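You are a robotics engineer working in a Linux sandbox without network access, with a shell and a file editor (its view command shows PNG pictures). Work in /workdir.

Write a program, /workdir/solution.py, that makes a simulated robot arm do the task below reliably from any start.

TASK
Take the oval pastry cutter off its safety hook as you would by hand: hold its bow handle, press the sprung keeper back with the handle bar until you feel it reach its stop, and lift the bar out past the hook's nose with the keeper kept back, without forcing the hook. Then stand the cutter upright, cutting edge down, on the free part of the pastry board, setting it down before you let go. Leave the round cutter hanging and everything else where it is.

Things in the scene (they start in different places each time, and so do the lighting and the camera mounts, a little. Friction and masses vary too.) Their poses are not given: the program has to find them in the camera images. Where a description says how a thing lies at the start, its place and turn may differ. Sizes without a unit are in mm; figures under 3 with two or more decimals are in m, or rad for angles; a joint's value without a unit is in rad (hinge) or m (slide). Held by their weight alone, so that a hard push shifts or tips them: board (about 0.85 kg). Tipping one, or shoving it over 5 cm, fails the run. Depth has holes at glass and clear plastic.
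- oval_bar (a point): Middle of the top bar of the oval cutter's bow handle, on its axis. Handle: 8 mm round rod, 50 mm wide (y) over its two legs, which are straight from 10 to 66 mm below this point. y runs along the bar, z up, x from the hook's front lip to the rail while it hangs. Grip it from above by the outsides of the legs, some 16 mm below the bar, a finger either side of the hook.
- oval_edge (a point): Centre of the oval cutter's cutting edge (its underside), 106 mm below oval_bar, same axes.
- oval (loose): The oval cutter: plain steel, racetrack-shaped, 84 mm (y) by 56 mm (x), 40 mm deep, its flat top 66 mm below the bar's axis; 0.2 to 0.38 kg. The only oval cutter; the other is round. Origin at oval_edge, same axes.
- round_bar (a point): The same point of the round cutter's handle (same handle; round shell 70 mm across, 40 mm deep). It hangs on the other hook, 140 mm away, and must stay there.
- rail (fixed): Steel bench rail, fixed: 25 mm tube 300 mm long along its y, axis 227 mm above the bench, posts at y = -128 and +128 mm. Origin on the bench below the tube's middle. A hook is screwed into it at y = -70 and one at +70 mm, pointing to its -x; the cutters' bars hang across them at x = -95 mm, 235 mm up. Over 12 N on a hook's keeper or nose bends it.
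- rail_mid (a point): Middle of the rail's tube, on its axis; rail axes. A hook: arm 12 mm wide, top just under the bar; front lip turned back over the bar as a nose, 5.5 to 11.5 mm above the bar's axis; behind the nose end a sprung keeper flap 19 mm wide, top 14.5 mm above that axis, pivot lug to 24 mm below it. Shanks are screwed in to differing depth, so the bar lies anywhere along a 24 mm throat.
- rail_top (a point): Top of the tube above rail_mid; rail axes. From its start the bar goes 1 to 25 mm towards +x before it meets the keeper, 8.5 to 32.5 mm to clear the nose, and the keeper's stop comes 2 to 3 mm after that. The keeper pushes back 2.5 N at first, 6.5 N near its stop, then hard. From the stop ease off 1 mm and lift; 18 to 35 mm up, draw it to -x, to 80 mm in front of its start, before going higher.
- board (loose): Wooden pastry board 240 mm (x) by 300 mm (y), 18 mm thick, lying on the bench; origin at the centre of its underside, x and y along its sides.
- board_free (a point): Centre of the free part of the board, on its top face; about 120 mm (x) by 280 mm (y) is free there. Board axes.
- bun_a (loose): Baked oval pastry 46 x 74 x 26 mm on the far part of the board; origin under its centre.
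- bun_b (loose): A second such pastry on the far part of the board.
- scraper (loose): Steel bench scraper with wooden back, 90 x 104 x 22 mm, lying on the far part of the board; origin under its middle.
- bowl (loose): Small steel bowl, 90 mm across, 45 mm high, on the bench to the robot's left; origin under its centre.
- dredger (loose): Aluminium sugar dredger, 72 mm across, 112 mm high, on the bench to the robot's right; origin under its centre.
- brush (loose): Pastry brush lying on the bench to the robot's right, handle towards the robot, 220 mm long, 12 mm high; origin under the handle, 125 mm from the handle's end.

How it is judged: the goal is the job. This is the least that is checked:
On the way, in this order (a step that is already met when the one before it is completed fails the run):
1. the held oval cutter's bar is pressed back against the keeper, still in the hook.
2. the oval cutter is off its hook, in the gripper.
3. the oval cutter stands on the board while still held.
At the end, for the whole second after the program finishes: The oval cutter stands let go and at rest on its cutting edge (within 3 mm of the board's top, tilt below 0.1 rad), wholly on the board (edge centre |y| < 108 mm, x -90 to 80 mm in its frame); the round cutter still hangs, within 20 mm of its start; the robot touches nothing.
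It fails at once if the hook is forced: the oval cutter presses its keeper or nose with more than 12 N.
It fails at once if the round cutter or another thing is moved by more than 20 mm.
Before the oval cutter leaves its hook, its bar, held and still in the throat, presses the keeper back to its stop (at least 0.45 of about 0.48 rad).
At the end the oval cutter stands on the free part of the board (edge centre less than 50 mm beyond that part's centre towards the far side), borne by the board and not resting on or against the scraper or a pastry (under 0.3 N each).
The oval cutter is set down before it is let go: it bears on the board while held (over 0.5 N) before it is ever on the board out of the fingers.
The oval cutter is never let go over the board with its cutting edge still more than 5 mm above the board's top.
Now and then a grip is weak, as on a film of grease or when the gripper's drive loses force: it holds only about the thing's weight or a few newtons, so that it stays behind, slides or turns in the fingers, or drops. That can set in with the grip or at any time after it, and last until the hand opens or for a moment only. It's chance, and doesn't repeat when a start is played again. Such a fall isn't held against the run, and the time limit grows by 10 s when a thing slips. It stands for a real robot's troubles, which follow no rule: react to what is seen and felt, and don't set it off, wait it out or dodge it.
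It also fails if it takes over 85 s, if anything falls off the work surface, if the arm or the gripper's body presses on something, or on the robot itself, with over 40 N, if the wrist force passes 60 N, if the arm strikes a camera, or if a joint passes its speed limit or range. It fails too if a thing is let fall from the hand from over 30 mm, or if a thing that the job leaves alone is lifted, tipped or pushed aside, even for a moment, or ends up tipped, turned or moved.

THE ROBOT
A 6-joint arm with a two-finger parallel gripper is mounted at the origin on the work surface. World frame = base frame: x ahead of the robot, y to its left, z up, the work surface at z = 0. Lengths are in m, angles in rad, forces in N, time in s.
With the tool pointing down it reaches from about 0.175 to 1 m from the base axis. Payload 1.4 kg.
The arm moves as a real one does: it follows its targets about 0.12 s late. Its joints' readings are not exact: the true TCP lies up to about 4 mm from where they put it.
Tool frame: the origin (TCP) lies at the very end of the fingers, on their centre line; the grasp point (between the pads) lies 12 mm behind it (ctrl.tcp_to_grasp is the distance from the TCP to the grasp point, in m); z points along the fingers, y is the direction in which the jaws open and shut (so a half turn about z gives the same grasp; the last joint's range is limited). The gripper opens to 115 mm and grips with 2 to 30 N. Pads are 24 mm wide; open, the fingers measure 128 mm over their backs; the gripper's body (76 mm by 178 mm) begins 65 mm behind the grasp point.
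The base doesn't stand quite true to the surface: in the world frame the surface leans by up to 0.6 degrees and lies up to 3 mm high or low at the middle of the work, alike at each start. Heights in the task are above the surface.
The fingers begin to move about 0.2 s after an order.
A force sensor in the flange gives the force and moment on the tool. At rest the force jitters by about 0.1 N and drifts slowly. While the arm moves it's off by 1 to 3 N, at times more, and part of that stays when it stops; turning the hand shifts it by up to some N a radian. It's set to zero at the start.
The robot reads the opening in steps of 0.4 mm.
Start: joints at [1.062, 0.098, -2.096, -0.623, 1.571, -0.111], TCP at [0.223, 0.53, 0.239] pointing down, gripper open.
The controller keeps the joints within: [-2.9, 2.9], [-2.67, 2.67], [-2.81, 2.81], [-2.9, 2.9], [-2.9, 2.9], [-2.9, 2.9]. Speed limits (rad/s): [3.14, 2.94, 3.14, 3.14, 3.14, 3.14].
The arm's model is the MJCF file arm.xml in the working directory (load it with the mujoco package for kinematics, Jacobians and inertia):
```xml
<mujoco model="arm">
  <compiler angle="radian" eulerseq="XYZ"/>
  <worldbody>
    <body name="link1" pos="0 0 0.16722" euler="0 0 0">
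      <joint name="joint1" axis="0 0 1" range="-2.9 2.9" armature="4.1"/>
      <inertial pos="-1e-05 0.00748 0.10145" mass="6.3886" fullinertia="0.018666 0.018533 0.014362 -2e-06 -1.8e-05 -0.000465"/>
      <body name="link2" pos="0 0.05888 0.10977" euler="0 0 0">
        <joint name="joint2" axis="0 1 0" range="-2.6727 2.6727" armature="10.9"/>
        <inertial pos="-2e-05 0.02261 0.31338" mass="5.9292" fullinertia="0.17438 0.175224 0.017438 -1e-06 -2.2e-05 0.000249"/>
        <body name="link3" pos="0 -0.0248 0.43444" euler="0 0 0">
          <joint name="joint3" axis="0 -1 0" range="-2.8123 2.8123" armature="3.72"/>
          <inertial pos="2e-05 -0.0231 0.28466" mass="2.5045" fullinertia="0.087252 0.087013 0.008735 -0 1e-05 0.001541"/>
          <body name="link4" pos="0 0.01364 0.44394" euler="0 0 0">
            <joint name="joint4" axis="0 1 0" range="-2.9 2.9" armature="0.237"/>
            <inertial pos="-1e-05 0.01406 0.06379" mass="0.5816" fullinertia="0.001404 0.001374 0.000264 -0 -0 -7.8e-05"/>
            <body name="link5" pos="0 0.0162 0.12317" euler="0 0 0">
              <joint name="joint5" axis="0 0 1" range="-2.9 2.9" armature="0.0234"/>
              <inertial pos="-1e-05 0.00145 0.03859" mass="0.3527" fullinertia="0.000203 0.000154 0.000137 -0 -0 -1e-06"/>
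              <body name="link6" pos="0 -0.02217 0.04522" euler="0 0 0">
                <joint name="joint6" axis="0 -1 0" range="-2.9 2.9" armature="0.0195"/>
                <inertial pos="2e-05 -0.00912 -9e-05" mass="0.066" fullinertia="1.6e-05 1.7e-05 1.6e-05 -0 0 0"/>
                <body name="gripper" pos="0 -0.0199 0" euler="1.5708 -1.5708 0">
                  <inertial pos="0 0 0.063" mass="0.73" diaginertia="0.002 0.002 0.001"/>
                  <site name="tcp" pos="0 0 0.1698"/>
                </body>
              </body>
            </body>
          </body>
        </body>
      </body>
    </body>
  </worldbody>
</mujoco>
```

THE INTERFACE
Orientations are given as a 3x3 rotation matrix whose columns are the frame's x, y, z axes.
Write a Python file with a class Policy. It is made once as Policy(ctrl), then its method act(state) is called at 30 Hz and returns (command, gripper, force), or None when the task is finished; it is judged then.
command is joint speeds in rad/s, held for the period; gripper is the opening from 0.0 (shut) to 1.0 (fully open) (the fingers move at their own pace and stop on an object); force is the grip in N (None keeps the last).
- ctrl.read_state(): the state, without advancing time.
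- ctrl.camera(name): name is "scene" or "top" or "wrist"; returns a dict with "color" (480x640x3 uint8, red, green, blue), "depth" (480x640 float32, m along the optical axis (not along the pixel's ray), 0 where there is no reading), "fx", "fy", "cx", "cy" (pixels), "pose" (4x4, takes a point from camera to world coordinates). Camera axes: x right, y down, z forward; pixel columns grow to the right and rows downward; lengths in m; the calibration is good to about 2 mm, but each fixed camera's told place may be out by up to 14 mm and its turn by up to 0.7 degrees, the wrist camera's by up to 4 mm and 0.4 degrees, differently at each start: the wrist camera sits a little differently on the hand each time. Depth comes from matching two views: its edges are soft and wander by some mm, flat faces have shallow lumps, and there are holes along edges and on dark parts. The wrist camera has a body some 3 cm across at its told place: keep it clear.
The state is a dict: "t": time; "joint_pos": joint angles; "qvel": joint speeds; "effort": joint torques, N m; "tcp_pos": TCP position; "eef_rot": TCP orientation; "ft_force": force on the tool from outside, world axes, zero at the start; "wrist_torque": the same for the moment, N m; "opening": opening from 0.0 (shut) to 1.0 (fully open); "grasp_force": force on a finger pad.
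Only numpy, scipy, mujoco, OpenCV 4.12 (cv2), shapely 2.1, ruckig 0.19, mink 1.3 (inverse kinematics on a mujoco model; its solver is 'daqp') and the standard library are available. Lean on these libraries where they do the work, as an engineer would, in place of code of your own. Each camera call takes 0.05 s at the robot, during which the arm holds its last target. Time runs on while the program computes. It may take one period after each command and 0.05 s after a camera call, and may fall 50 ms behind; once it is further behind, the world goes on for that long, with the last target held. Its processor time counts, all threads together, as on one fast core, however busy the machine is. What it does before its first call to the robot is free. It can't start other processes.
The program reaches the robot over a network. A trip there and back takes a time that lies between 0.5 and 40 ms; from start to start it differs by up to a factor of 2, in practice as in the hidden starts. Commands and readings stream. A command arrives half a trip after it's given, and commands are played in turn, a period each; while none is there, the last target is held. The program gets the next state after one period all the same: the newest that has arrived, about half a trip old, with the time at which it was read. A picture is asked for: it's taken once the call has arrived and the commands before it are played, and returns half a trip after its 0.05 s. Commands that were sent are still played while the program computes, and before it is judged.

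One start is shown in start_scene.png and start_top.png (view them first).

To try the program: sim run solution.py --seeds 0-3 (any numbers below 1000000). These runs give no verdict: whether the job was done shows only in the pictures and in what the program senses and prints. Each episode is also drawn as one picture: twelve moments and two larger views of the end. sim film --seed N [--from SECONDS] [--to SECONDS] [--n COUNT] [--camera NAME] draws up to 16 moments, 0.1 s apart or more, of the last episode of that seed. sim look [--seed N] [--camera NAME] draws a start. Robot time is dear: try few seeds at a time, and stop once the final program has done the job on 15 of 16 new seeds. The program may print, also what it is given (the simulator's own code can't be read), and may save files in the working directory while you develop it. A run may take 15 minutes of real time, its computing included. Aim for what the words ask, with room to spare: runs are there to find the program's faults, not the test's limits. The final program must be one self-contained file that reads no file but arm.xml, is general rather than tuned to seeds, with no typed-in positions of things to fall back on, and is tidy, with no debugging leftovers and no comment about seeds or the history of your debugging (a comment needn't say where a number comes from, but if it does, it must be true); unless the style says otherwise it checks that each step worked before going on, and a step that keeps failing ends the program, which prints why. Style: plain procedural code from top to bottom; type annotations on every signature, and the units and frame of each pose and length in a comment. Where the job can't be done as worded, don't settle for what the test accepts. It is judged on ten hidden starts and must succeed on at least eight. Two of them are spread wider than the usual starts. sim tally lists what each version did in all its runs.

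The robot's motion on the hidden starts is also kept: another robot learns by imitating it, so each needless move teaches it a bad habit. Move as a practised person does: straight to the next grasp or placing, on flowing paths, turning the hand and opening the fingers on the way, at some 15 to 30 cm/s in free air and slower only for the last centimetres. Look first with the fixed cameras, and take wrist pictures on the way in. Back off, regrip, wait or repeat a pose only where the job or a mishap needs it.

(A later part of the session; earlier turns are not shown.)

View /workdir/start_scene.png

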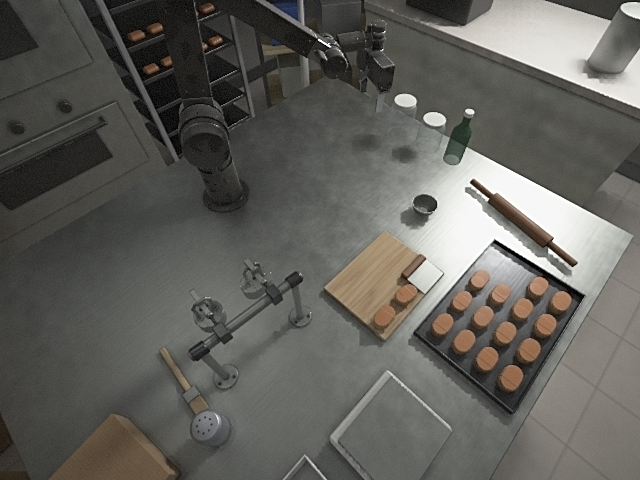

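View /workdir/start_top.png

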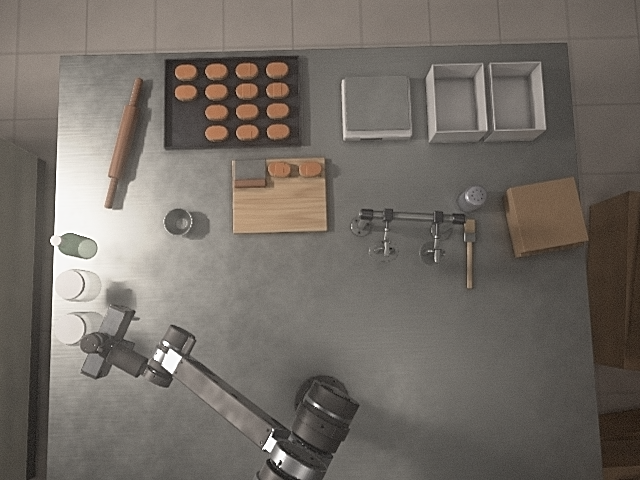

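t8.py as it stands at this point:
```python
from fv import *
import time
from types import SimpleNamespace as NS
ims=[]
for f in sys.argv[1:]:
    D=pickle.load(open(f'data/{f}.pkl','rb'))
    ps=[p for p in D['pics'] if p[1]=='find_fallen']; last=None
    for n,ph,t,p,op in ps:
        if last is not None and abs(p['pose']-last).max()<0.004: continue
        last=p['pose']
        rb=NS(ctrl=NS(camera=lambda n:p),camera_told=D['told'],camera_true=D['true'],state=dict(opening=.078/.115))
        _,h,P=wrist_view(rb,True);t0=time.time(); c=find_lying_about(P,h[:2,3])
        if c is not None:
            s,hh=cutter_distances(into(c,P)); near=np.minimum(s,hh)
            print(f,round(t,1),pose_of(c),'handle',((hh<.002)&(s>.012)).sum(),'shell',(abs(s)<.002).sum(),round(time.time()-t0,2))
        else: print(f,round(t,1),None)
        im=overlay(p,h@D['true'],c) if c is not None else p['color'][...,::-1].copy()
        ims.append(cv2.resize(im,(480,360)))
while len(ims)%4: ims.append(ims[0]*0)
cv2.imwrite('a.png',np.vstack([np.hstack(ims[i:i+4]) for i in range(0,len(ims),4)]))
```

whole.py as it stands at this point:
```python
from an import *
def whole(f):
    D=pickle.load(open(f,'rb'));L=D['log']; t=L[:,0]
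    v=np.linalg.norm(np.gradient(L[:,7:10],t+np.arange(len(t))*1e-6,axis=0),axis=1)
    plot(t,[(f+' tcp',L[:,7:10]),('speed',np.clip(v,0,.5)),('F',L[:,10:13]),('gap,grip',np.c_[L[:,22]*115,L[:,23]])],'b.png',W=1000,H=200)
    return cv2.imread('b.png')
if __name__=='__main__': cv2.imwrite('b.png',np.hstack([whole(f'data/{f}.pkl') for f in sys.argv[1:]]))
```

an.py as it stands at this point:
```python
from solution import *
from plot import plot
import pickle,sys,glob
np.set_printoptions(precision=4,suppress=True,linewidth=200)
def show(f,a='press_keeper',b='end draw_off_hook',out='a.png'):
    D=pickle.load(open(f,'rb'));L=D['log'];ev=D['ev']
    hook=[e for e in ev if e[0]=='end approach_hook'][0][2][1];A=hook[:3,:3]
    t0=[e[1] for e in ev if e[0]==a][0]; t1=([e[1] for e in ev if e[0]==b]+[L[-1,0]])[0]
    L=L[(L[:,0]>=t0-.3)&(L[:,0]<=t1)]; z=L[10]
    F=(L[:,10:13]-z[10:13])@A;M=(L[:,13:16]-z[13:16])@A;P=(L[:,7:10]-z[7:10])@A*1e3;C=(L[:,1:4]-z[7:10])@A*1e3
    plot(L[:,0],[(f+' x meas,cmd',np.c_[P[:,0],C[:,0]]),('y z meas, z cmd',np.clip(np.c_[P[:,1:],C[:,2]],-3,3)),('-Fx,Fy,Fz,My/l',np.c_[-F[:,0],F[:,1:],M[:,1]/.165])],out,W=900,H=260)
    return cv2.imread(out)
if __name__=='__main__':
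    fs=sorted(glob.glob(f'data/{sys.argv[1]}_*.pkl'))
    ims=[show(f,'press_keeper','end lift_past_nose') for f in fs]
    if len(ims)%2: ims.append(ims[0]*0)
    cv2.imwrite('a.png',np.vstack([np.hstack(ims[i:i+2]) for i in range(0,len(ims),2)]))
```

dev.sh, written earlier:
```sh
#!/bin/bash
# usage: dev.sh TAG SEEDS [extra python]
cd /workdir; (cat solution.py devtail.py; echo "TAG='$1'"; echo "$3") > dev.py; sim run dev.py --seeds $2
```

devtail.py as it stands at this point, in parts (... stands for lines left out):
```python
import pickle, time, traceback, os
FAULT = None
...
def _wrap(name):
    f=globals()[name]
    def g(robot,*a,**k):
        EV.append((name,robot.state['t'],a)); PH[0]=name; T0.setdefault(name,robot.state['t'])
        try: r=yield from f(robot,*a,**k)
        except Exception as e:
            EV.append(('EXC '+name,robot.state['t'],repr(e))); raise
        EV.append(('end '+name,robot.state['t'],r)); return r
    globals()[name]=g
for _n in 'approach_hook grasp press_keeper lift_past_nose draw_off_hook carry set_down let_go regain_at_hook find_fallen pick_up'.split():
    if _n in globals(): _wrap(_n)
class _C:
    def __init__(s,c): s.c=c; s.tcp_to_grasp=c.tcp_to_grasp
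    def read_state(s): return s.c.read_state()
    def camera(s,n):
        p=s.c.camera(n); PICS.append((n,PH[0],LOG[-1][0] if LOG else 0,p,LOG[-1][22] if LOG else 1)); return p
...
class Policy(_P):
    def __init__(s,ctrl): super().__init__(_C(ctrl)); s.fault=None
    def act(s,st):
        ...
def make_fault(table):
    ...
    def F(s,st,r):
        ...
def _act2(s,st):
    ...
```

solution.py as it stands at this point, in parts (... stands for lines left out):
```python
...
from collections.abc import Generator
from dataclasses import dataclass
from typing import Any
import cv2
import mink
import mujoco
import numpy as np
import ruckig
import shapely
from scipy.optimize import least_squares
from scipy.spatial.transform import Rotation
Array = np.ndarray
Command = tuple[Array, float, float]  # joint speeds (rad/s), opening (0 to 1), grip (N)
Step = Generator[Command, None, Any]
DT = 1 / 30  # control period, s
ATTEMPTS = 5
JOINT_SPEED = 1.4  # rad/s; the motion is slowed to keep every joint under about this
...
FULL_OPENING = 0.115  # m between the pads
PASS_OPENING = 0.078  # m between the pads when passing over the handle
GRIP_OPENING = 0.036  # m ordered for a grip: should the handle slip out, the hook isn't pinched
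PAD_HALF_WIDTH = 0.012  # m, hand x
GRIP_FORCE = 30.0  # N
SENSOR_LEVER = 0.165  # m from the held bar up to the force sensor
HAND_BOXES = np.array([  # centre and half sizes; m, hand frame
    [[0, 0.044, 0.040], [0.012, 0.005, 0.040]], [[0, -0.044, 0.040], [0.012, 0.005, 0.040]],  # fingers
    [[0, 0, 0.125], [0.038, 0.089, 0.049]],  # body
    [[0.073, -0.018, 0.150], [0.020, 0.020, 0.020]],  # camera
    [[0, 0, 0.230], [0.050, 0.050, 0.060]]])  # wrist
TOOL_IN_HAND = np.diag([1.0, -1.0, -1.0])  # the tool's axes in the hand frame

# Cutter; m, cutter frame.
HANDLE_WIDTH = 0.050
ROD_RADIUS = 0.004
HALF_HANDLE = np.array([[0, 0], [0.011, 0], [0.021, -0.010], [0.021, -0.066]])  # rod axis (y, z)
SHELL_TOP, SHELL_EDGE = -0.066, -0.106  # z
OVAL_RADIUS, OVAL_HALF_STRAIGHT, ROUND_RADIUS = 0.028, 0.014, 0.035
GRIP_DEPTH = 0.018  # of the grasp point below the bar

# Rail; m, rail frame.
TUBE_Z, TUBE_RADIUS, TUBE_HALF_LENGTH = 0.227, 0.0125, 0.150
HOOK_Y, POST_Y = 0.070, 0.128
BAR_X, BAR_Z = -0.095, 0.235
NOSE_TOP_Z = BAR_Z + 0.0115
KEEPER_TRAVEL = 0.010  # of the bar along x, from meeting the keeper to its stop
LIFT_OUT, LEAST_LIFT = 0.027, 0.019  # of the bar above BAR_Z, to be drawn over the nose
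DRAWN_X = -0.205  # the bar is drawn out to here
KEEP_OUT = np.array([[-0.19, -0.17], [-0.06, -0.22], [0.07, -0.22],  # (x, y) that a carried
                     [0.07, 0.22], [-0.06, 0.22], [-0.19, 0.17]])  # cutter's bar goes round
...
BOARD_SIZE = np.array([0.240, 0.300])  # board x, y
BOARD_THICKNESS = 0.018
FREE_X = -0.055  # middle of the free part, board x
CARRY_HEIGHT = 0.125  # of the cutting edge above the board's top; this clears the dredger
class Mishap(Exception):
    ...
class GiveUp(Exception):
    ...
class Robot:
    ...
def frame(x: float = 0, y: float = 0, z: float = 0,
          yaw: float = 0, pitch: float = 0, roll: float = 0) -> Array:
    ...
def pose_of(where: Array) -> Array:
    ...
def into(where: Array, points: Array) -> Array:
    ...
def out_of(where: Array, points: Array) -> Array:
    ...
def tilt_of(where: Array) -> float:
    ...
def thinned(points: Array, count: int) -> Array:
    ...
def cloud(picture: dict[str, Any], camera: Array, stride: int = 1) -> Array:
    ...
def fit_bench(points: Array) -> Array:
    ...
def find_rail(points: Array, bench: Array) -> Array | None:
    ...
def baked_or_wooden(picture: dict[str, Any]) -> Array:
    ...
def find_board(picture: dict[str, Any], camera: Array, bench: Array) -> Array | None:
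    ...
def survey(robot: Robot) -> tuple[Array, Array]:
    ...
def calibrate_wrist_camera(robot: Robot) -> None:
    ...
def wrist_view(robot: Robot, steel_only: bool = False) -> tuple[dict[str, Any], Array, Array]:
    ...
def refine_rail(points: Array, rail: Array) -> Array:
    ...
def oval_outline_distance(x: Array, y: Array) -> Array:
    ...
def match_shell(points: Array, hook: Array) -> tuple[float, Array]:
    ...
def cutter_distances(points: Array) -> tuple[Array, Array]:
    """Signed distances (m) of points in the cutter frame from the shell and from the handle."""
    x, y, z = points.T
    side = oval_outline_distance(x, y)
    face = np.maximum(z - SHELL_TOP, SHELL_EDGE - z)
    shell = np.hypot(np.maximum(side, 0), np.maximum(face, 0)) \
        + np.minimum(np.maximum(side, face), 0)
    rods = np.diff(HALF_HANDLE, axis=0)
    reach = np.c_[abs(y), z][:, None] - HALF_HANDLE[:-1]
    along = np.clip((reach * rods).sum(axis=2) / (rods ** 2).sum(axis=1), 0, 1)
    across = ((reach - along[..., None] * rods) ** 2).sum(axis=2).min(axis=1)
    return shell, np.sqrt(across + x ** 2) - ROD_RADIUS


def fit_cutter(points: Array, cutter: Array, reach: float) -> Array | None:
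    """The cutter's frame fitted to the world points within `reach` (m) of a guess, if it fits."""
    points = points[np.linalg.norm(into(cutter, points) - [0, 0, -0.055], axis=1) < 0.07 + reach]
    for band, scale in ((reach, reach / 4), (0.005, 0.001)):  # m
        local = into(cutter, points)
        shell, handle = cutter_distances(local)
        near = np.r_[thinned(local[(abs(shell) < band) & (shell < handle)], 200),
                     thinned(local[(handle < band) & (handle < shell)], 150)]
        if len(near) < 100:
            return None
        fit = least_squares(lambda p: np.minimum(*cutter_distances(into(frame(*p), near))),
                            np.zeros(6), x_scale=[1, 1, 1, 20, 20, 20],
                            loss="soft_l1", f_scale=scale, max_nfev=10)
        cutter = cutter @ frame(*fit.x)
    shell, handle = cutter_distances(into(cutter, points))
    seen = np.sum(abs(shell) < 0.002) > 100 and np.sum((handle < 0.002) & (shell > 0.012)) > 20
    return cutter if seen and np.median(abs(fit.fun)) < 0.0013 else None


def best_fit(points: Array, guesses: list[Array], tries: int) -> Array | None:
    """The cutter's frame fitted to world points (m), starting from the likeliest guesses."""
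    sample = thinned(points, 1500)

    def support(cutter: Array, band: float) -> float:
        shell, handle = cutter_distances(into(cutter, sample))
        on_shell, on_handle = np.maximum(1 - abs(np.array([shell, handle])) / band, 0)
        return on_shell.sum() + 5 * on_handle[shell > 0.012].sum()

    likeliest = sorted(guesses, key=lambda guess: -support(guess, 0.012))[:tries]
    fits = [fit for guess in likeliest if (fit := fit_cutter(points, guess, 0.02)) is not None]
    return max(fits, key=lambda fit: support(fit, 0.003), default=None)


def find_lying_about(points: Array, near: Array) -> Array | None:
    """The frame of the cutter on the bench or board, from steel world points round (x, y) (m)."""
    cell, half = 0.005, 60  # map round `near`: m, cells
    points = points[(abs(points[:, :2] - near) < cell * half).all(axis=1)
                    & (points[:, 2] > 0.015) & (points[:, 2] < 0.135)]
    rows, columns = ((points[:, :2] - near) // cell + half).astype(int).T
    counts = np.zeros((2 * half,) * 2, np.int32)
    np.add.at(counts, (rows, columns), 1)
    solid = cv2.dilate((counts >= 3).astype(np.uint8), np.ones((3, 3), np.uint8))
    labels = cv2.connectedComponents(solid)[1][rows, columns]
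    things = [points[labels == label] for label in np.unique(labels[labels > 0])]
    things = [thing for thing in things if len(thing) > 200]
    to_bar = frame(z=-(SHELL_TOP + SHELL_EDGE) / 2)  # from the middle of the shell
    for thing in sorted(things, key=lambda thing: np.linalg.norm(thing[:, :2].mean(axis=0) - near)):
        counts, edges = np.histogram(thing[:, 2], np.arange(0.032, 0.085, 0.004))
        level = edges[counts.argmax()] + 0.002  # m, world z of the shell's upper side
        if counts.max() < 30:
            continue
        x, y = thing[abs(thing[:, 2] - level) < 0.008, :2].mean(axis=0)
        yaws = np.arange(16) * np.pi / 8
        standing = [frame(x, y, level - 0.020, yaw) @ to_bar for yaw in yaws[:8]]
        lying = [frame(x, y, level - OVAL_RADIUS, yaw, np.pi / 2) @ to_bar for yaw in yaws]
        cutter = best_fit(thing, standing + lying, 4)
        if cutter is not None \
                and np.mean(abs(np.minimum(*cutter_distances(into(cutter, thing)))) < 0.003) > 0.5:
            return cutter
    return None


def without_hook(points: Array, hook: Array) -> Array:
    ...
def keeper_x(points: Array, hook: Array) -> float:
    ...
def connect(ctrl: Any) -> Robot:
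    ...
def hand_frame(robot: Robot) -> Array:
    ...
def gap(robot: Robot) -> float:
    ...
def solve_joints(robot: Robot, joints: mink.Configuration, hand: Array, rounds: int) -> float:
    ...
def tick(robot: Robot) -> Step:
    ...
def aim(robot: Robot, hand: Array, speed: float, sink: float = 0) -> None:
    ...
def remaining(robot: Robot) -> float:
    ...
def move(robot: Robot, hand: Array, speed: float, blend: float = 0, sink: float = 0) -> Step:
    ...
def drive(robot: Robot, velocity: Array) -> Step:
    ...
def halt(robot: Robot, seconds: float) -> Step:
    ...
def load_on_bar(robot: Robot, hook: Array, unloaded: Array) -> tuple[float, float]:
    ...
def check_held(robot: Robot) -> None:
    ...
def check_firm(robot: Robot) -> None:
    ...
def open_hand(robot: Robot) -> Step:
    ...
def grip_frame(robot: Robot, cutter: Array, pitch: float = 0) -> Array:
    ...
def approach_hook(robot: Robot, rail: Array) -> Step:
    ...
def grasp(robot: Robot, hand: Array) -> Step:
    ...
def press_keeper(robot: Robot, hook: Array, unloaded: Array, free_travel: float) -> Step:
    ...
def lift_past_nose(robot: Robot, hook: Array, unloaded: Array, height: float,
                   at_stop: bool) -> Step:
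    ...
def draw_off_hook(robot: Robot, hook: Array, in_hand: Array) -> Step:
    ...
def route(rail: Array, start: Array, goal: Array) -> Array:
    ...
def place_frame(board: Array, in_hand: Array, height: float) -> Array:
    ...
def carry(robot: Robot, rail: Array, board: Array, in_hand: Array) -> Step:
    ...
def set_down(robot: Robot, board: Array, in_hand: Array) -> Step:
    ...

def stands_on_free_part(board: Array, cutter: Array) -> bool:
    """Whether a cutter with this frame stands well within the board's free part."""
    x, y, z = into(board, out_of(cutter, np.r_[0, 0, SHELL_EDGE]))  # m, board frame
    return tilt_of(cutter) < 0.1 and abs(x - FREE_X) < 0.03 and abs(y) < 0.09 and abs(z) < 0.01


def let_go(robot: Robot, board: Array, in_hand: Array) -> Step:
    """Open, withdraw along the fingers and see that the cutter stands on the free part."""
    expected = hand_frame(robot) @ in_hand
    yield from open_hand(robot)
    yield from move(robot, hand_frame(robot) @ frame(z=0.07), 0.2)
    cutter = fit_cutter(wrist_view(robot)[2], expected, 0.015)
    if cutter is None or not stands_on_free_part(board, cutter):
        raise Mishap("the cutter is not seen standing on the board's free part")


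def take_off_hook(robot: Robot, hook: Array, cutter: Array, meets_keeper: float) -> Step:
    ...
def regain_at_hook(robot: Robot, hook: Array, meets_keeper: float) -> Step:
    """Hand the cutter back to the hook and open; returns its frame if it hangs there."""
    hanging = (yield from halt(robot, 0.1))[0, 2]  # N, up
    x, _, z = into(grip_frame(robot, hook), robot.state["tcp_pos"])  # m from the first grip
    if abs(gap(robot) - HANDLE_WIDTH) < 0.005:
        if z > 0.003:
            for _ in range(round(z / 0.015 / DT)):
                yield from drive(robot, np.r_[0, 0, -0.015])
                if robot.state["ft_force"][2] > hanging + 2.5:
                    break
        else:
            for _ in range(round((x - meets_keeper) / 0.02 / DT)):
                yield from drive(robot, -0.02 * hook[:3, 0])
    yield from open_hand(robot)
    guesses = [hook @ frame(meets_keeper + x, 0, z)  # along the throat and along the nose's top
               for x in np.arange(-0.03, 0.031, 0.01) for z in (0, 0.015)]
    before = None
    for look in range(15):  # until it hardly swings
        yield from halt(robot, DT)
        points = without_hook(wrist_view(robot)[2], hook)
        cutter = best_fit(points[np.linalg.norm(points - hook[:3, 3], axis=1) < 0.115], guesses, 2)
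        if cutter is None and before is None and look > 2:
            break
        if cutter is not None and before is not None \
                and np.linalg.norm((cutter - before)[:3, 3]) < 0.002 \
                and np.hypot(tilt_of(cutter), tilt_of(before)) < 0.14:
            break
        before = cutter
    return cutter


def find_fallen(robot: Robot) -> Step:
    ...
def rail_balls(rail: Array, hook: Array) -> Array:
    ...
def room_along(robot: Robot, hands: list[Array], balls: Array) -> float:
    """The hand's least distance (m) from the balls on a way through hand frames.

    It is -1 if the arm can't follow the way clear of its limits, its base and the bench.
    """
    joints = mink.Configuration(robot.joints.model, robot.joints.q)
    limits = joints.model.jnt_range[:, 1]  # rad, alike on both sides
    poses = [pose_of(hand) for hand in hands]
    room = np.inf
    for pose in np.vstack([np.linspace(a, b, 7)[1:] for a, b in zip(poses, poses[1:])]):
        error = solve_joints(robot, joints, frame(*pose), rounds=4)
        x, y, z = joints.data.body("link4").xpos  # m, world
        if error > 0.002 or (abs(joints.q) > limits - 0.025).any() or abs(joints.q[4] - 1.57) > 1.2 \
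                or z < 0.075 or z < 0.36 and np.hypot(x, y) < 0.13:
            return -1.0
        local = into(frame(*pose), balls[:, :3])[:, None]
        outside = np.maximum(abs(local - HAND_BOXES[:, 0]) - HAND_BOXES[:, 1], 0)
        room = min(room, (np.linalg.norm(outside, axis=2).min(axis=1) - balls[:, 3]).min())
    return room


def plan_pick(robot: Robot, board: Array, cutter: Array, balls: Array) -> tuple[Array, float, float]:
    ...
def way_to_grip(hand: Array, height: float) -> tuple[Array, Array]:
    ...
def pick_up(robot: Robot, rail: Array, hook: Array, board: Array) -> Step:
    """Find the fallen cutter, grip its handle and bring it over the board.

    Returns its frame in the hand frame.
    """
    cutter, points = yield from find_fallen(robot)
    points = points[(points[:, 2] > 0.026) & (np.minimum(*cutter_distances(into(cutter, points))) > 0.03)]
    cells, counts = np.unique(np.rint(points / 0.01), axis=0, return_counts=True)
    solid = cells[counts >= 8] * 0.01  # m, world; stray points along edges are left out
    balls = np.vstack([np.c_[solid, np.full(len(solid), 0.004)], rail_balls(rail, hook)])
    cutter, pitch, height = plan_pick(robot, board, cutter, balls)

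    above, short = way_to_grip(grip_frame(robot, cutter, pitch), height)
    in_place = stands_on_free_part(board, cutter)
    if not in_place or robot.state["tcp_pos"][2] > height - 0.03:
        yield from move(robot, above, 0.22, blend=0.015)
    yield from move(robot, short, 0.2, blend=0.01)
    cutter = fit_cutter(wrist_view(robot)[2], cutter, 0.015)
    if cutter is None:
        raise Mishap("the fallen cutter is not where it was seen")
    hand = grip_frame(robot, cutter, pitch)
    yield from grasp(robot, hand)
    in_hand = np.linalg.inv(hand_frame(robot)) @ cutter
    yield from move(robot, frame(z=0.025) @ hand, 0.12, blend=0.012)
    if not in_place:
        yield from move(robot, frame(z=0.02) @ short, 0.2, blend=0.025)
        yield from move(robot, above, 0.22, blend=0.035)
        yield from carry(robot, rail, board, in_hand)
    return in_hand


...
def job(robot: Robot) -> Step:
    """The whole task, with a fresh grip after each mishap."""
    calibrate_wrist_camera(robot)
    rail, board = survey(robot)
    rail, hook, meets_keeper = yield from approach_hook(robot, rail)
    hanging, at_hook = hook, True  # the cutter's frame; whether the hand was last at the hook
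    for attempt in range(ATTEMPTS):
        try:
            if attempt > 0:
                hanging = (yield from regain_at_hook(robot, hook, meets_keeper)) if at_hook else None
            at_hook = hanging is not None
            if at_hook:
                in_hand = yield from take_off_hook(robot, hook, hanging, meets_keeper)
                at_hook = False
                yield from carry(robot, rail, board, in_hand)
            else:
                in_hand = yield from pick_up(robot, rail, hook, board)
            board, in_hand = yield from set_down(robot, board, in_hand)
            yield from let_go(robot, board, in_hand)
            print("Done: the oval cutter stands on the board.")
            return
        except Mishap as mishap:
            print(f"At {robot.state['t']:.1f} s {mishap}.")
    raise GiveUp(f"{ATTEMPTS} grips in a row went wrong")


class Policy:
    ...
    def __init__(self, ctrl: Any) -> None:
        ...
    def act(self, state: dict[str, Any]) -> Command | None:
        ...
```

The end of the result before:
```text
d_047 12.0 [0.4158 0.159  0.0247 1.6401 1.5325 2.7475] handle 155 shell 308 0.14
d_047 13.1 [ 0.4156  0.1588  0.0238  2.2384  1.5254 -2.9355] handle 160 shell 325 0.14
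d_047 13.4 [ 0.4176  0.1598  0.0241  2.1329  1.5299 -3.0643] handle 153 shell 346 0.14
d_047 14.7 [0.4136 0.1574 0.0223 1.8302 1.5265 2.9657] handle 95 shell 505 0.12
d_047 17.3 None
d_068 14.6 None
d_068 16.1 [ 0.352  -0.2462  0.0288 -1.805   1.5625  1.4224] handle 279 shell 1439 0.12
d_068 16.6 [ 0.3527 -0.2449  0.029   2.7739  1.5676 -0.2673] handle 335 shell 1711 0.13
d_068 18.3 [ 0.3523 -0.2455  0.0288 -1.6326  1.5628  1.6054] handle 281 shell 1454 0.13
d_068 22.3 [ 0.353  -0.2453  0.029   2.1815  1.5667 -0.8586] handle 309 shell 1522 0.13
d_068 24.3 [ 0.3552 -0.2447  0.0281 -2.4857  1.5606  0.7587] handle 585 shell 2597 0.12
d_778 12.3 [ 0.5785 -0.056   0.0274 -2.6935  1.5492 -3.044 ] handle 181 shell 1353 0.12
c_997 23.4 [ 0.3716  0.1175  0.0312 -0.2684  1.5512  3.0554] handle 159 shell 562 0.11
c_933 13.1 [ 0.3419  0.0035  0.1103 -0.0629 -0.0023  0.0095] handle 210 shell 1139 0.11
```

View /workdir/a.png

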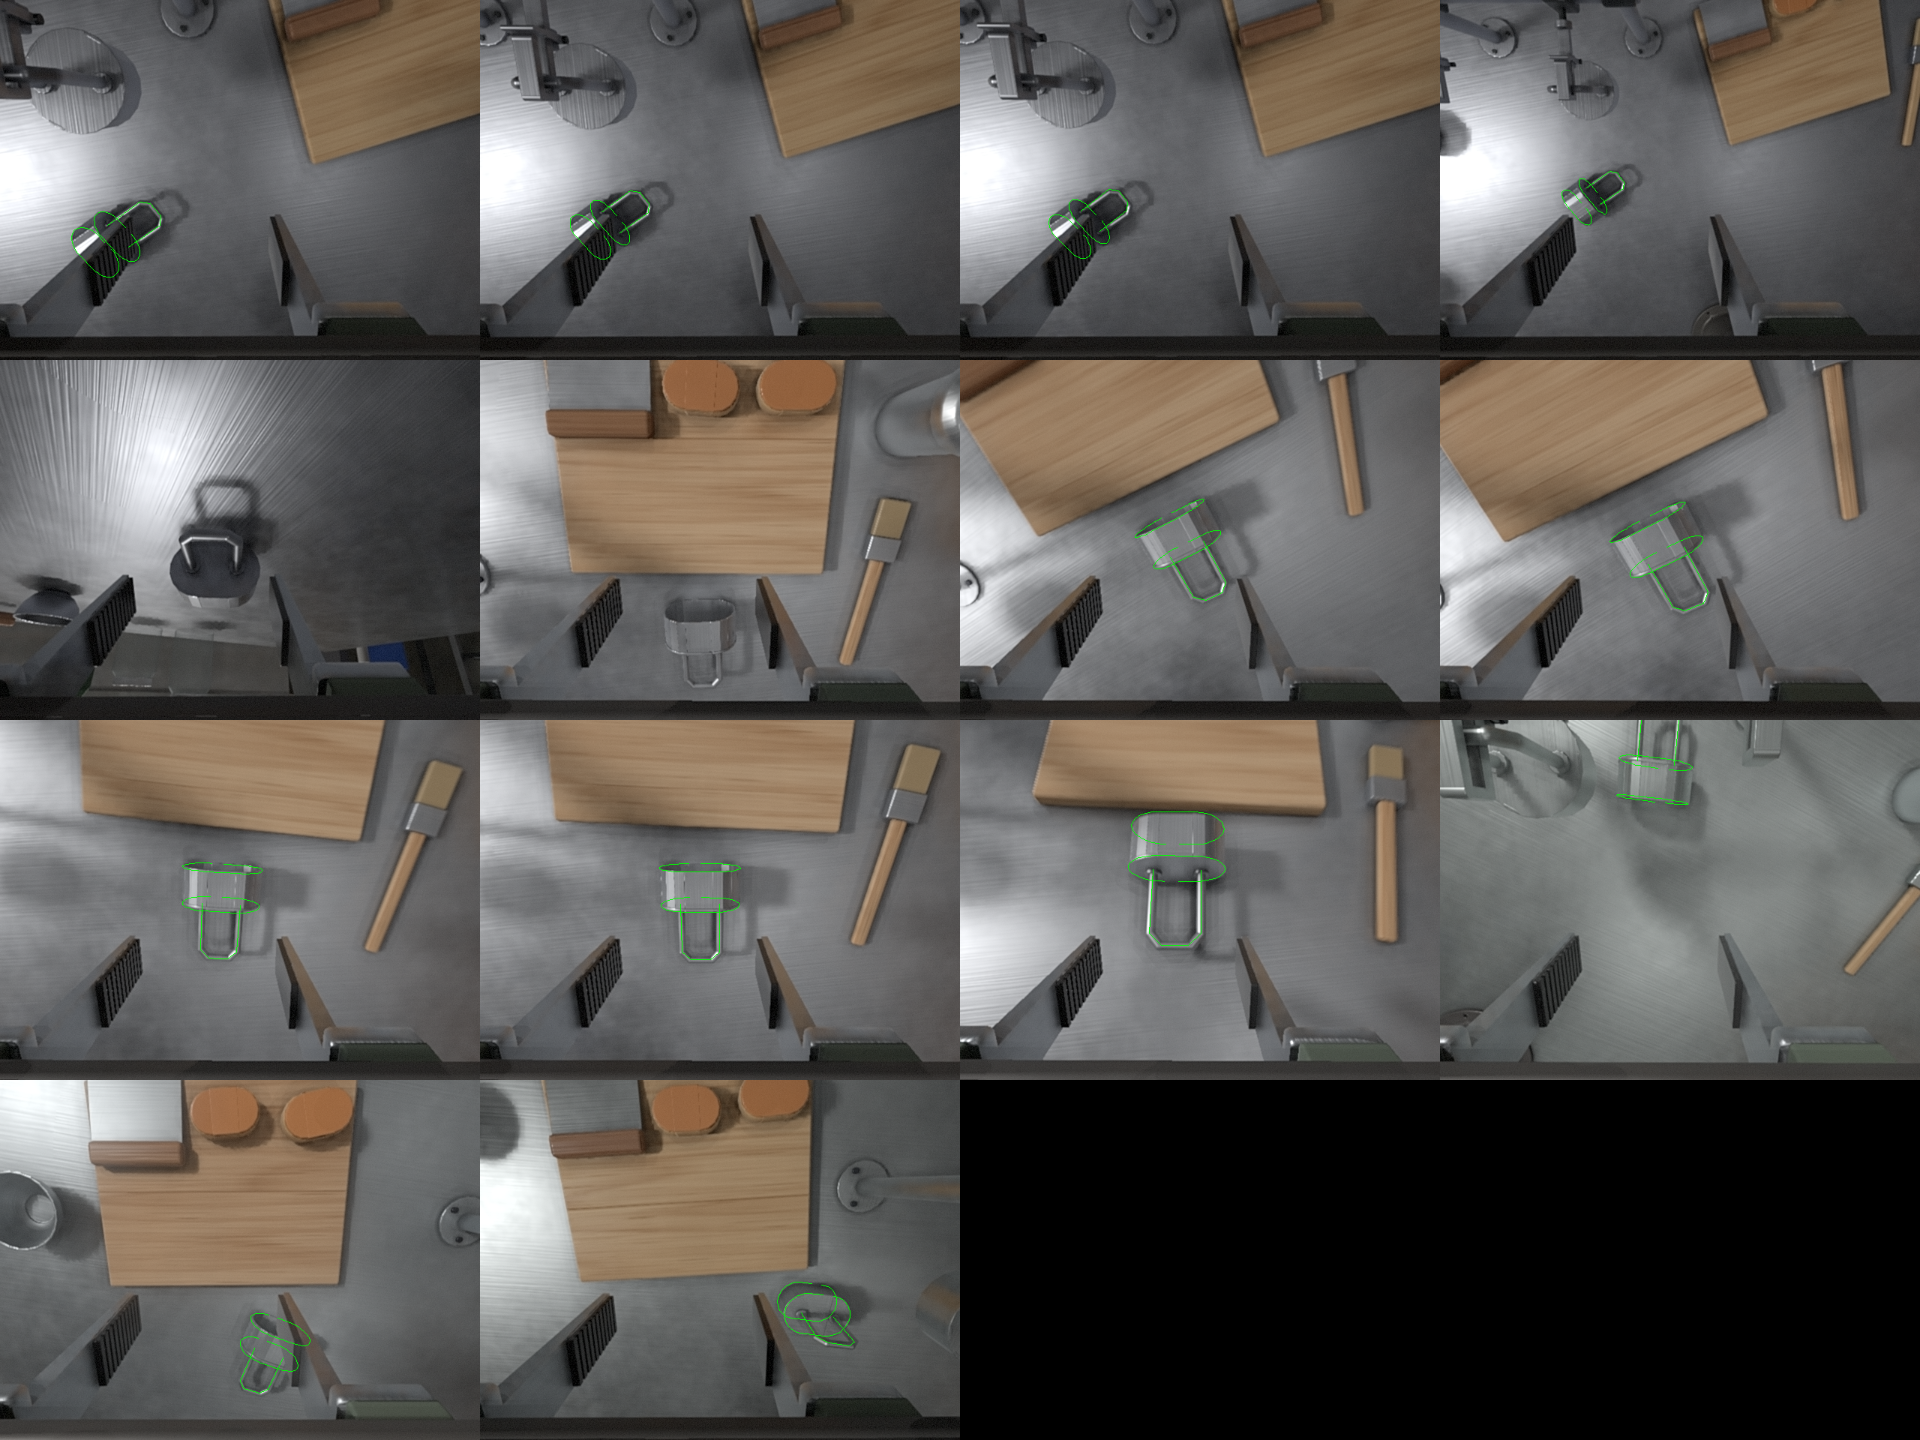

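```bash
cd /workdir; cat > e7.py <<'E'
exec(open('ed.py').read())
rep('''    face = np.maximum(z - SHELL_TOP, SHELL_EDGE - z)
    shell = np.hypot(np.maximum(side, 0), np.maximum(face, 0)) \\
        + np.minimum(np.maximum(side, face), 0)
''','''    top = z - SHELL_TOP
    shell = np.hypot(np.maximum(side, 0), np.maximum(top, 0)) + np.minimum(np.maximum(side, top), 0)
    shell = np.where(z < SHELL_EDGE, np.hypot(side, z - SHELL_EDGE), shell)  # it is open below
''')
rep('''    sample = thinned(points, 1500)
''','''    middle = np.mean([out_of(guess, CUTTER_MIDDLE) for guess in guesses], axis=0)  # m, world
    sample = thinned(points[np.linalg.norm(points - middle, axis=1) < 0.11], 1200)
''')
rep("- [0, 0, -0.055], axis=1)","- CUTTER_MIDDLE, axis=1)")
rep("GRIP_DEPTH = 0.018","CUTTER_MIDDLE = np.array([0, 0, -0.055])\nGRIP_DEPTH = 0.018")
rep('''        points = without_hook(wrist_view(robot)[2], hook)
        cutter = best_fit(points[np.linalg.norm(points - hook[:3, 3], axis=1) < 0.115], guesses, 2)
''','''        cutter = best_fit(without_hook(wrist_view(robot)[2], hook), guesses, tries=2)
''')
rep("standing + lying, 4)","standing + lying, tries=4)")
rep('''        room = min(room, (np.linalg.norm(outside, axis=2).min(axis=1) - balls[:, 3]).min())
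''','''        links = np.linspace(joints.data.body("link4").xpos, joints.data.body("link6").xpos, 5)
        from_links = np.linalg.norm(balls[:, None, :3] - links, axis=2) - WRIST_RADIUS
        distances = np.c_[np.linalg.norm(outside, axis=2), from_links].min(axis=1)
        room = min(room, (distances - balls[:, 3]).min())
''')
rep('''    [[0, 0.044, 0.040], [0.012, 0.005, 0.040]], [[0, -0.044, 0.040], [0.012, 0.005, 0.040]],  # fingers
''','''    [[0, 0.044, 0.040], [0.012, 0.005, 0.040]],  # one finger
    [[0, -0.044, 0.040], [0.012, 0.005, 0.040]],  # the other
''')
rep('''0.020]],  # camera
    [[0, 0, 0.230], [0.050, 0.050, 0.060]]])  # wrist
''','''0.020]]])  # camera
WRIST_RADIUS = 0.055  # m, allowed for the links behind the hand
''')
rep('''    if not in_place or robot.state["tcp_pos"][2] > height - 0.03:''','''    if not in_place:''')
func('set_down','''
def look_before_placing(robot: Robot, board: Array, in_hand: Array) -> Step:
    """Look at the board and the held cutter without stopping.

    Returns the board's frame and the cutter's frame in the hand frame as now seen, and how far
    (m) the cutting edge's height above the board may still be wrong.
    """
    picture, hand, points = wrist_view(robot)
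    x, y, z = into(board, points).T
    top = (abs(x - FREE_X) < 0.04) & (abs(y) < 0.11) & (abs(z) < 0.012)
    board_seen = top.sum() > 100
    if board_seen:
        top_z = np.median(points[top, 2])  # m, world
        pose = find_board(picture, hand @ robot.camera_true, np.r_[0, 0, top_z - BOARD_THICKNESS])
        pose = pose_of(board) if pose is None else pose
        board = frame(*pose[:2], top_z, pose[3])
    yield from tick(robot)
    pivot = frame(z=robot.ctrl.tcp_to_grasp)  # hand frame; the cutter may have turned about it
    guesses = [hand @ pivot @ frame(pitch=turn) @ np.linalg.inv(pivot) @ in_hand
               for turn in np.linspace(-1, 1, 9)]
    cutter = best_fit(points, guesses, tries=1)
    if cutter is None:
        return board, in_hand, 0.03
    return board, np.linalg.inv(hand) @ cutter, 0.005 if board_seen else 0.015


def set_down(robot: Robot, board: Array, in_hand: Array, doubt: float) -> Step:
    """Lower the cutter until the board is felt to bear it, slowly for the last `doubt` (m)."""
    sink = 0.010  # m/s
    aim(robot, place_frame(board, in_hand, doubt), 0.18, sink)
    lowest = place_frame(board, in_hand, -doubt - 0.003)[2, 3]  # m, world z of the TCP
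    lifts = [robot.state["ft_force"][2]]  # N, up
    creeping = False
    while robot.plan.current_position[2] > lowest:
        creeping = creeping or remaining(robot) < 0.001
        yield from drive(robot, np.r_[0, 0, -sink]) if creeping else tick(robot)
        check_held(robot)
        lifts.append(robot.state["ft_force"][2])
        hanging = np.median(lifts[-12:])
        if lifts[-1] > hanging + (2.5 if creeping else 7):
            if (yield from halt(robot, 0.17))[0, 2] > hanging + (2.5 if creeping else 5):
                return
            aim(robot, place_frame(board, in_hand, doubt), 0.18, sink)

    # A cutter that slides in the fingers gives no rise in force: see where it is.
    yield from halt(robot, 0.2)
    _, hand, points = wrist_view(robot)
    cutter = fit_cutter(points, hand @ in_hand, 0.02)
    if cutter is None or into(board, out_of(cutter, np.r_[0, 0, SHELL_EDGE]))[2] > 0.003:
        raise GiveUp("the board is not felt under the cutter")
''')
rep('''            board, in_hand = yield from set_down(robot, board, in_hand)
''','''            board, in_hand, doubt = yield from look_before_placing(robot, board, in_hand)
            yield from set_down(robot, board, in_hand, doubt)
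''')
rep('''    expected = hand_frame(robot) @ in_hand
    yield from open_hand(robot)
    yield from move(robot, hand_frame(robot) @ frame(z=0.07), 0.2)
    cutter = fit_cutter(wrist_view(robot)[2], expected, 0.015)
''','''    yield from open_hand(robot)
    yield from move(robot, hand_frame(robot) @ frame(z=0.07), 0.2)
    cutter = fit_cutter(wrist_view(robot, steel_only=True)[2], board @ frame(FREE_X, 0, -SHELL_EDGE),
                        0.015)
''')
rep("def let_go(robot: Robot, board: Array, in_hand: Array)","def let_go(robot: Robot, board: Array)")
rep("let_go(robot, board, in_hand)","let_go(robot, board)")
open('solution.py','w').write(s)
E
python e7.py; sed -i 's/carry set_down/carry look_before_placing set_down/' devtail.py;  python t8.py d_047 d_068 d_778 c_997 c_933 2>&1 | grep -v -i warn; awk 'length>100{print FILENAME": "FNR}' solution.py; ./dev.sh e 14-17; python whole.py $(ls data/e_* | head -2 | xargs -n1 basename | sed 's/.pkl//'); python an.py e
```

View /workdir/a.png

View /workdir/b.png

```text
d_047 12.0 [0.416  0.159  0.0247 1.6229 1.531  2.7257] handle 157 shell 305 0.13
d_047 13.1 [ 0.4157  0.1589  0.0239  2.2228  1.5266 -2.9533] handle 160 shell 317 0.12
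d_047 13.4 [ 0.4176  0.1598  0.0241  2.1256  1.5305 -3.0722] handle 153 shell 341 0.12
d_047 14.7 [0.4135 0.1574 0.0225 1.6992 1.5273 2.8328] handle 95 shell 491 0.12
d_047 17.3 None
d_068 14.6 None
d_068 16.1 [ 0.3527 -0.2462  0.0288 -1.7851  1.5602  1.4411] handle 285 shell 1363 0.13
d_068 16.6 [ 0.3532 -0.2454  0.029   2.5959  1.5676 -0.4527] handle 338 shell 1639 0.14
d_068 18.3 [ 0.353  -0.2457  0.0288 -1.7824  1.5601  1.4541] handle 289 shell 1379 0.13
d_068 22.3 [ 0.3537 -0.2455  0.029   2.7677  1.5671 -0.2767] handle 313 shell 1436 0.12
d_068 24.3 [ 0.3551 -0.2451  0.0279  3.0177  1.5652 -0.0213] handle 586 shell 2573 0.12
d_778 12.3 [ 0.5781 -0.0559  0.0274 -2.8126  1.5484  3.1156] handle 182 shell 1261 0.15
c_997 23.4 [ 0.3726  0.118   0.0312 -0.0918  1.5503 -3.0383] handle 167 shell 553 0.12
c_933 13.1 [ 0.3419  0.0035  0.1103 -0.0629 -0.0023  0.0095] handle 210 shell 1139 0.12
solution.py: 303
solution.py: 750
solution.py: 849
solution.py: 861
solution.py: 902
solution.py: 939
seed 14: ran (17.87 s, 0.09 s of it while the program computed)
  peaks (forces smoothed over 0.04 s; joint_speed as a share of its limit): {'wrist_N': 7.69, 'joint_speed': 0.32}
  printed:
    Done: the oval cutter stands on the board.
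    e_384 approach_hook@0.1 grasp@3.9 press_keeper@5.2 lift_past_nose@8.7 draw_off_hook@10.3 carry@11.2 look_before_placing@13.8 set_down@13.9 let_go@15.4
seed 15: ran (18.73 s, 0.09 s of it while the program computed)
  peaks (forces smoothed over 0.04 s; joint_speed as a share of its limit): {'wrist_N': 8.79, 'joint_speed': 0.33}
  printed:
    At 3.7 s the handle is not firmly between the pads.
    Done: the oval cutter stands on the board.
    e_658 approach_hook@0.1 grasp@2.3 press_keeper@3.6 EXC press_keeper@3.7 regain_at_hook@3.7 grasp@4.3 press_keeper@5.1 lift_past_nose@9.2 draw_off_hook@10.8 carry@11.8 look_before_placing@14.7 set_down@14.8 let_go@16.2
seed 16: ran (17.35 s, 0.07 s of it while the program computed)
  peaks (forces smoothed over 0.04 s; joint_speed as a share of its limit): {'wrist_N': 8.62, 'joint_speed': 0.2}
  printed:
    Done: the oval cutter stands on the board.
    e_393 approach_hook@0.1 grasp@3.8 press_keeper@5.1 lift_past_nose@8.6 draw_off_hook@10.2 carry@11.2 look_before_placing@13.3 set_down@13.4 let_go@14.8
seed 17: ran (14.83 s, 0.07 s of it while the program computed)
  peaks (forces smoothed over 0.04 s; joint_speed as a share of its limit): {'wrist_N': 11.1, 'joint_speed': 0.2}
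  printed:
    Done: the oval cutter stands on the board.
    e_438 approach_hook@0.1 grasp@2.6 press_keeper@3.9 lift_past_nose@6.6 draw_off_hook@8.1 carry@9.0 look_before_placing@10.8 set_down@10.9 let_go@12.3
seed 14 drawn, picture: /workdir/pics/film_31_14.png
seed 15 drawn, picture: /workdir/pics/film_31_15.png
seed 16 drawn, picture: /workdir/pics/film_31_16.png
seed 17 drawn, picture: /workdir/pics/film_31_17.png
4 run
```

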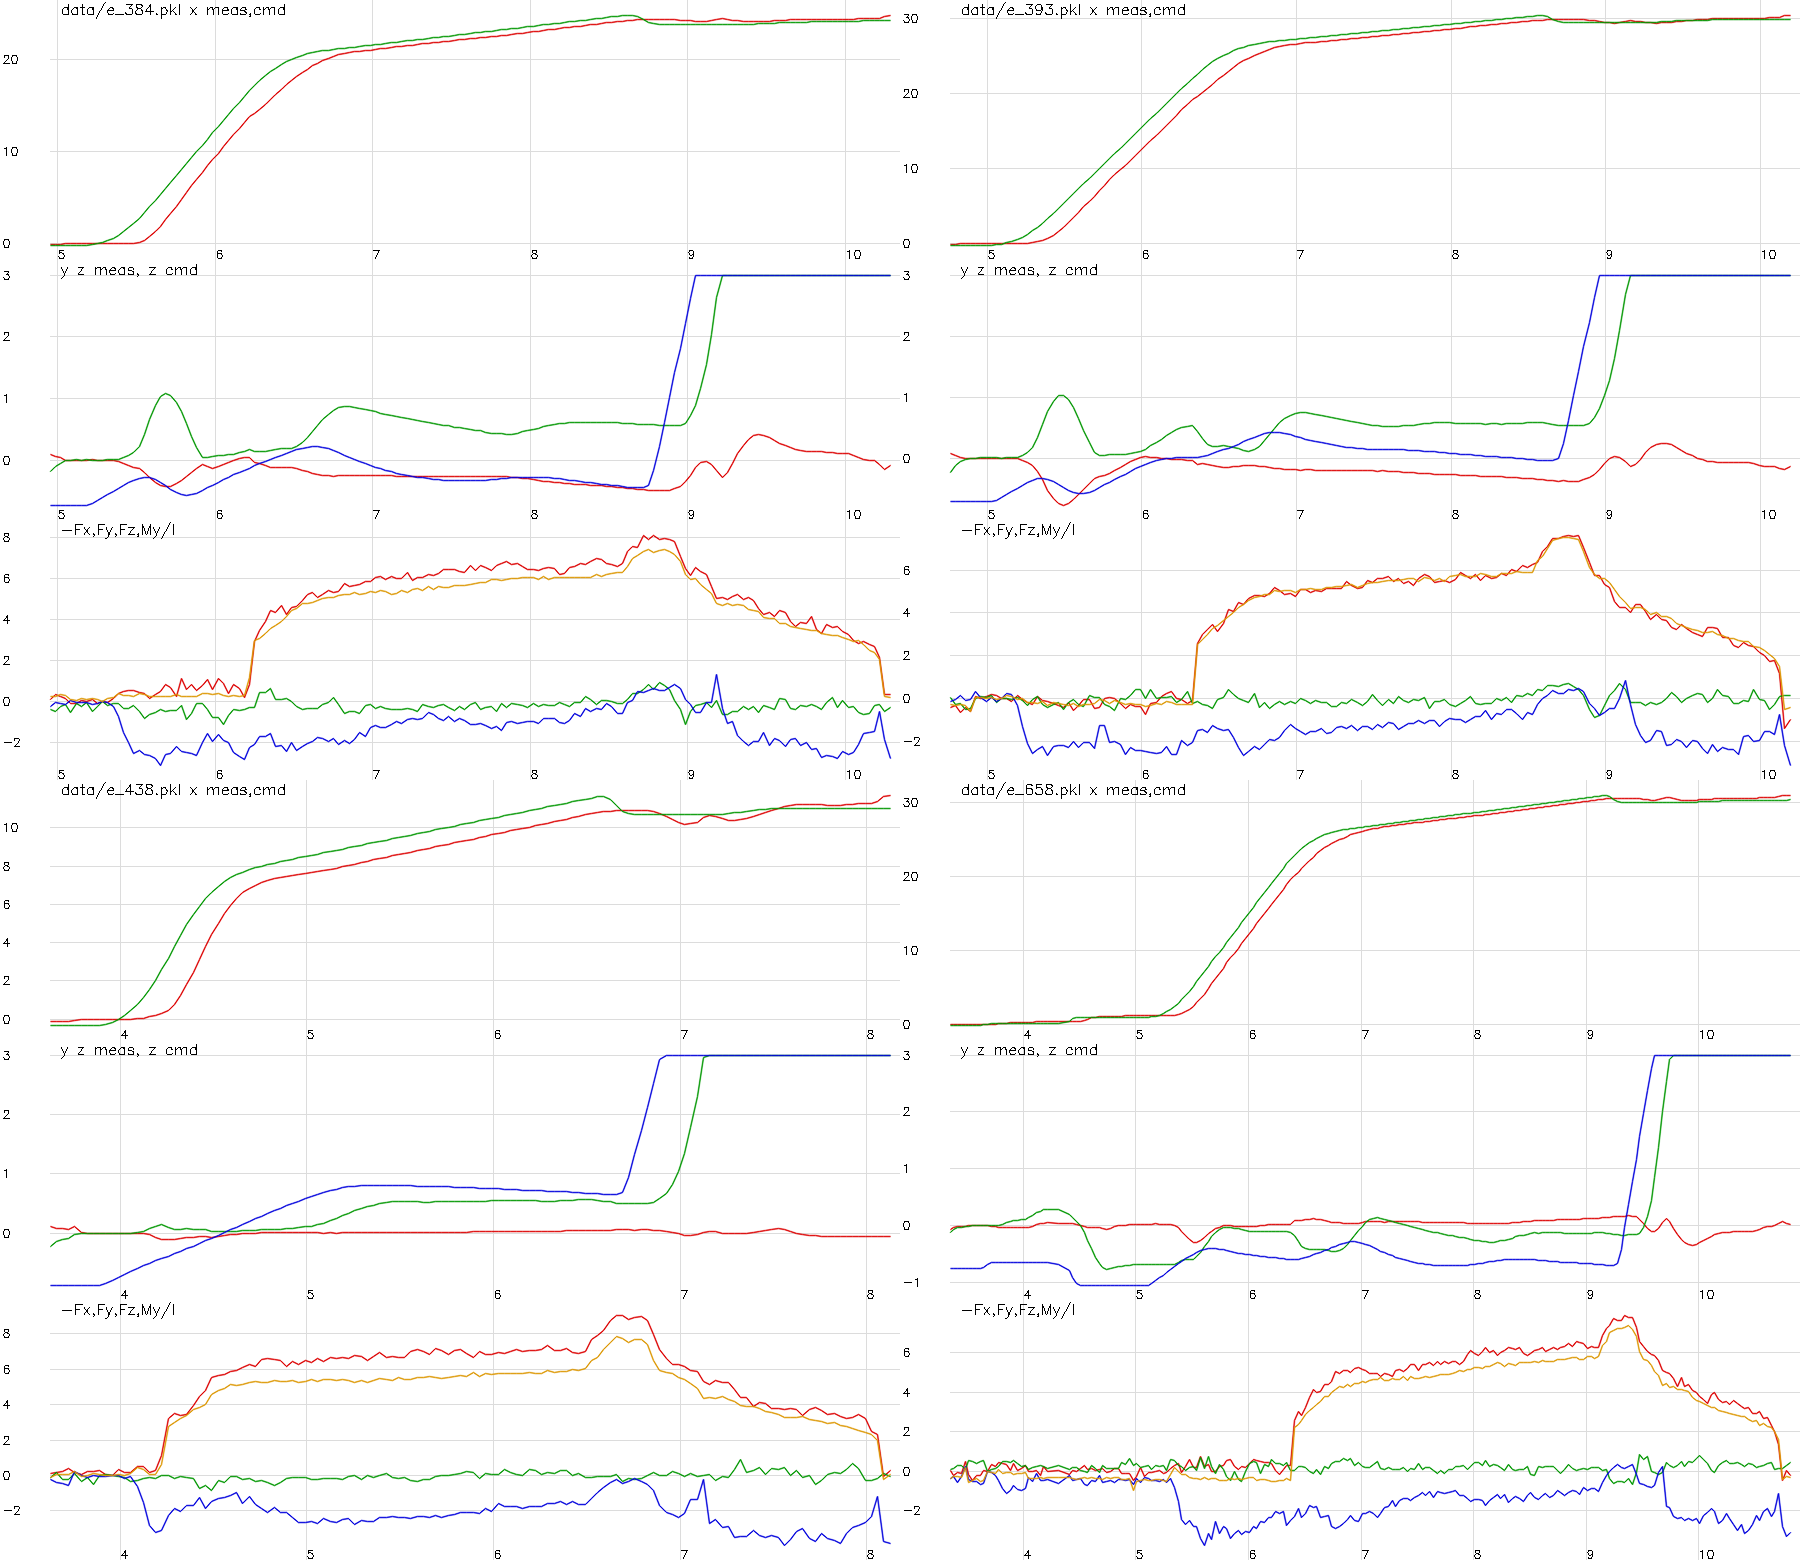

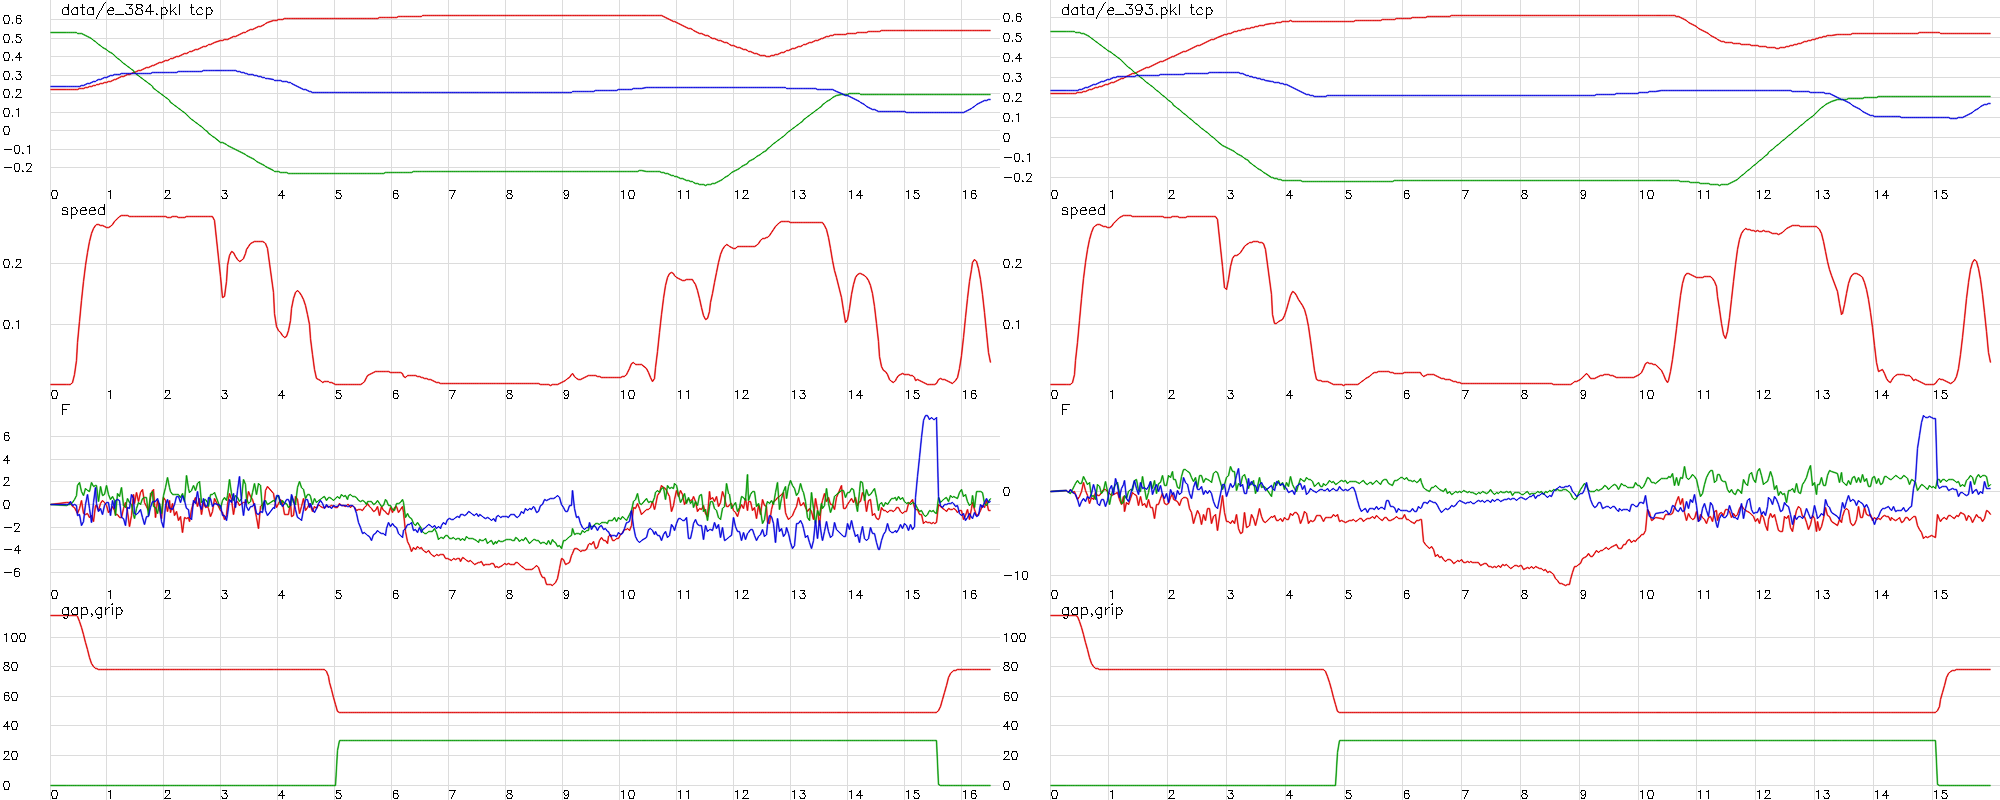

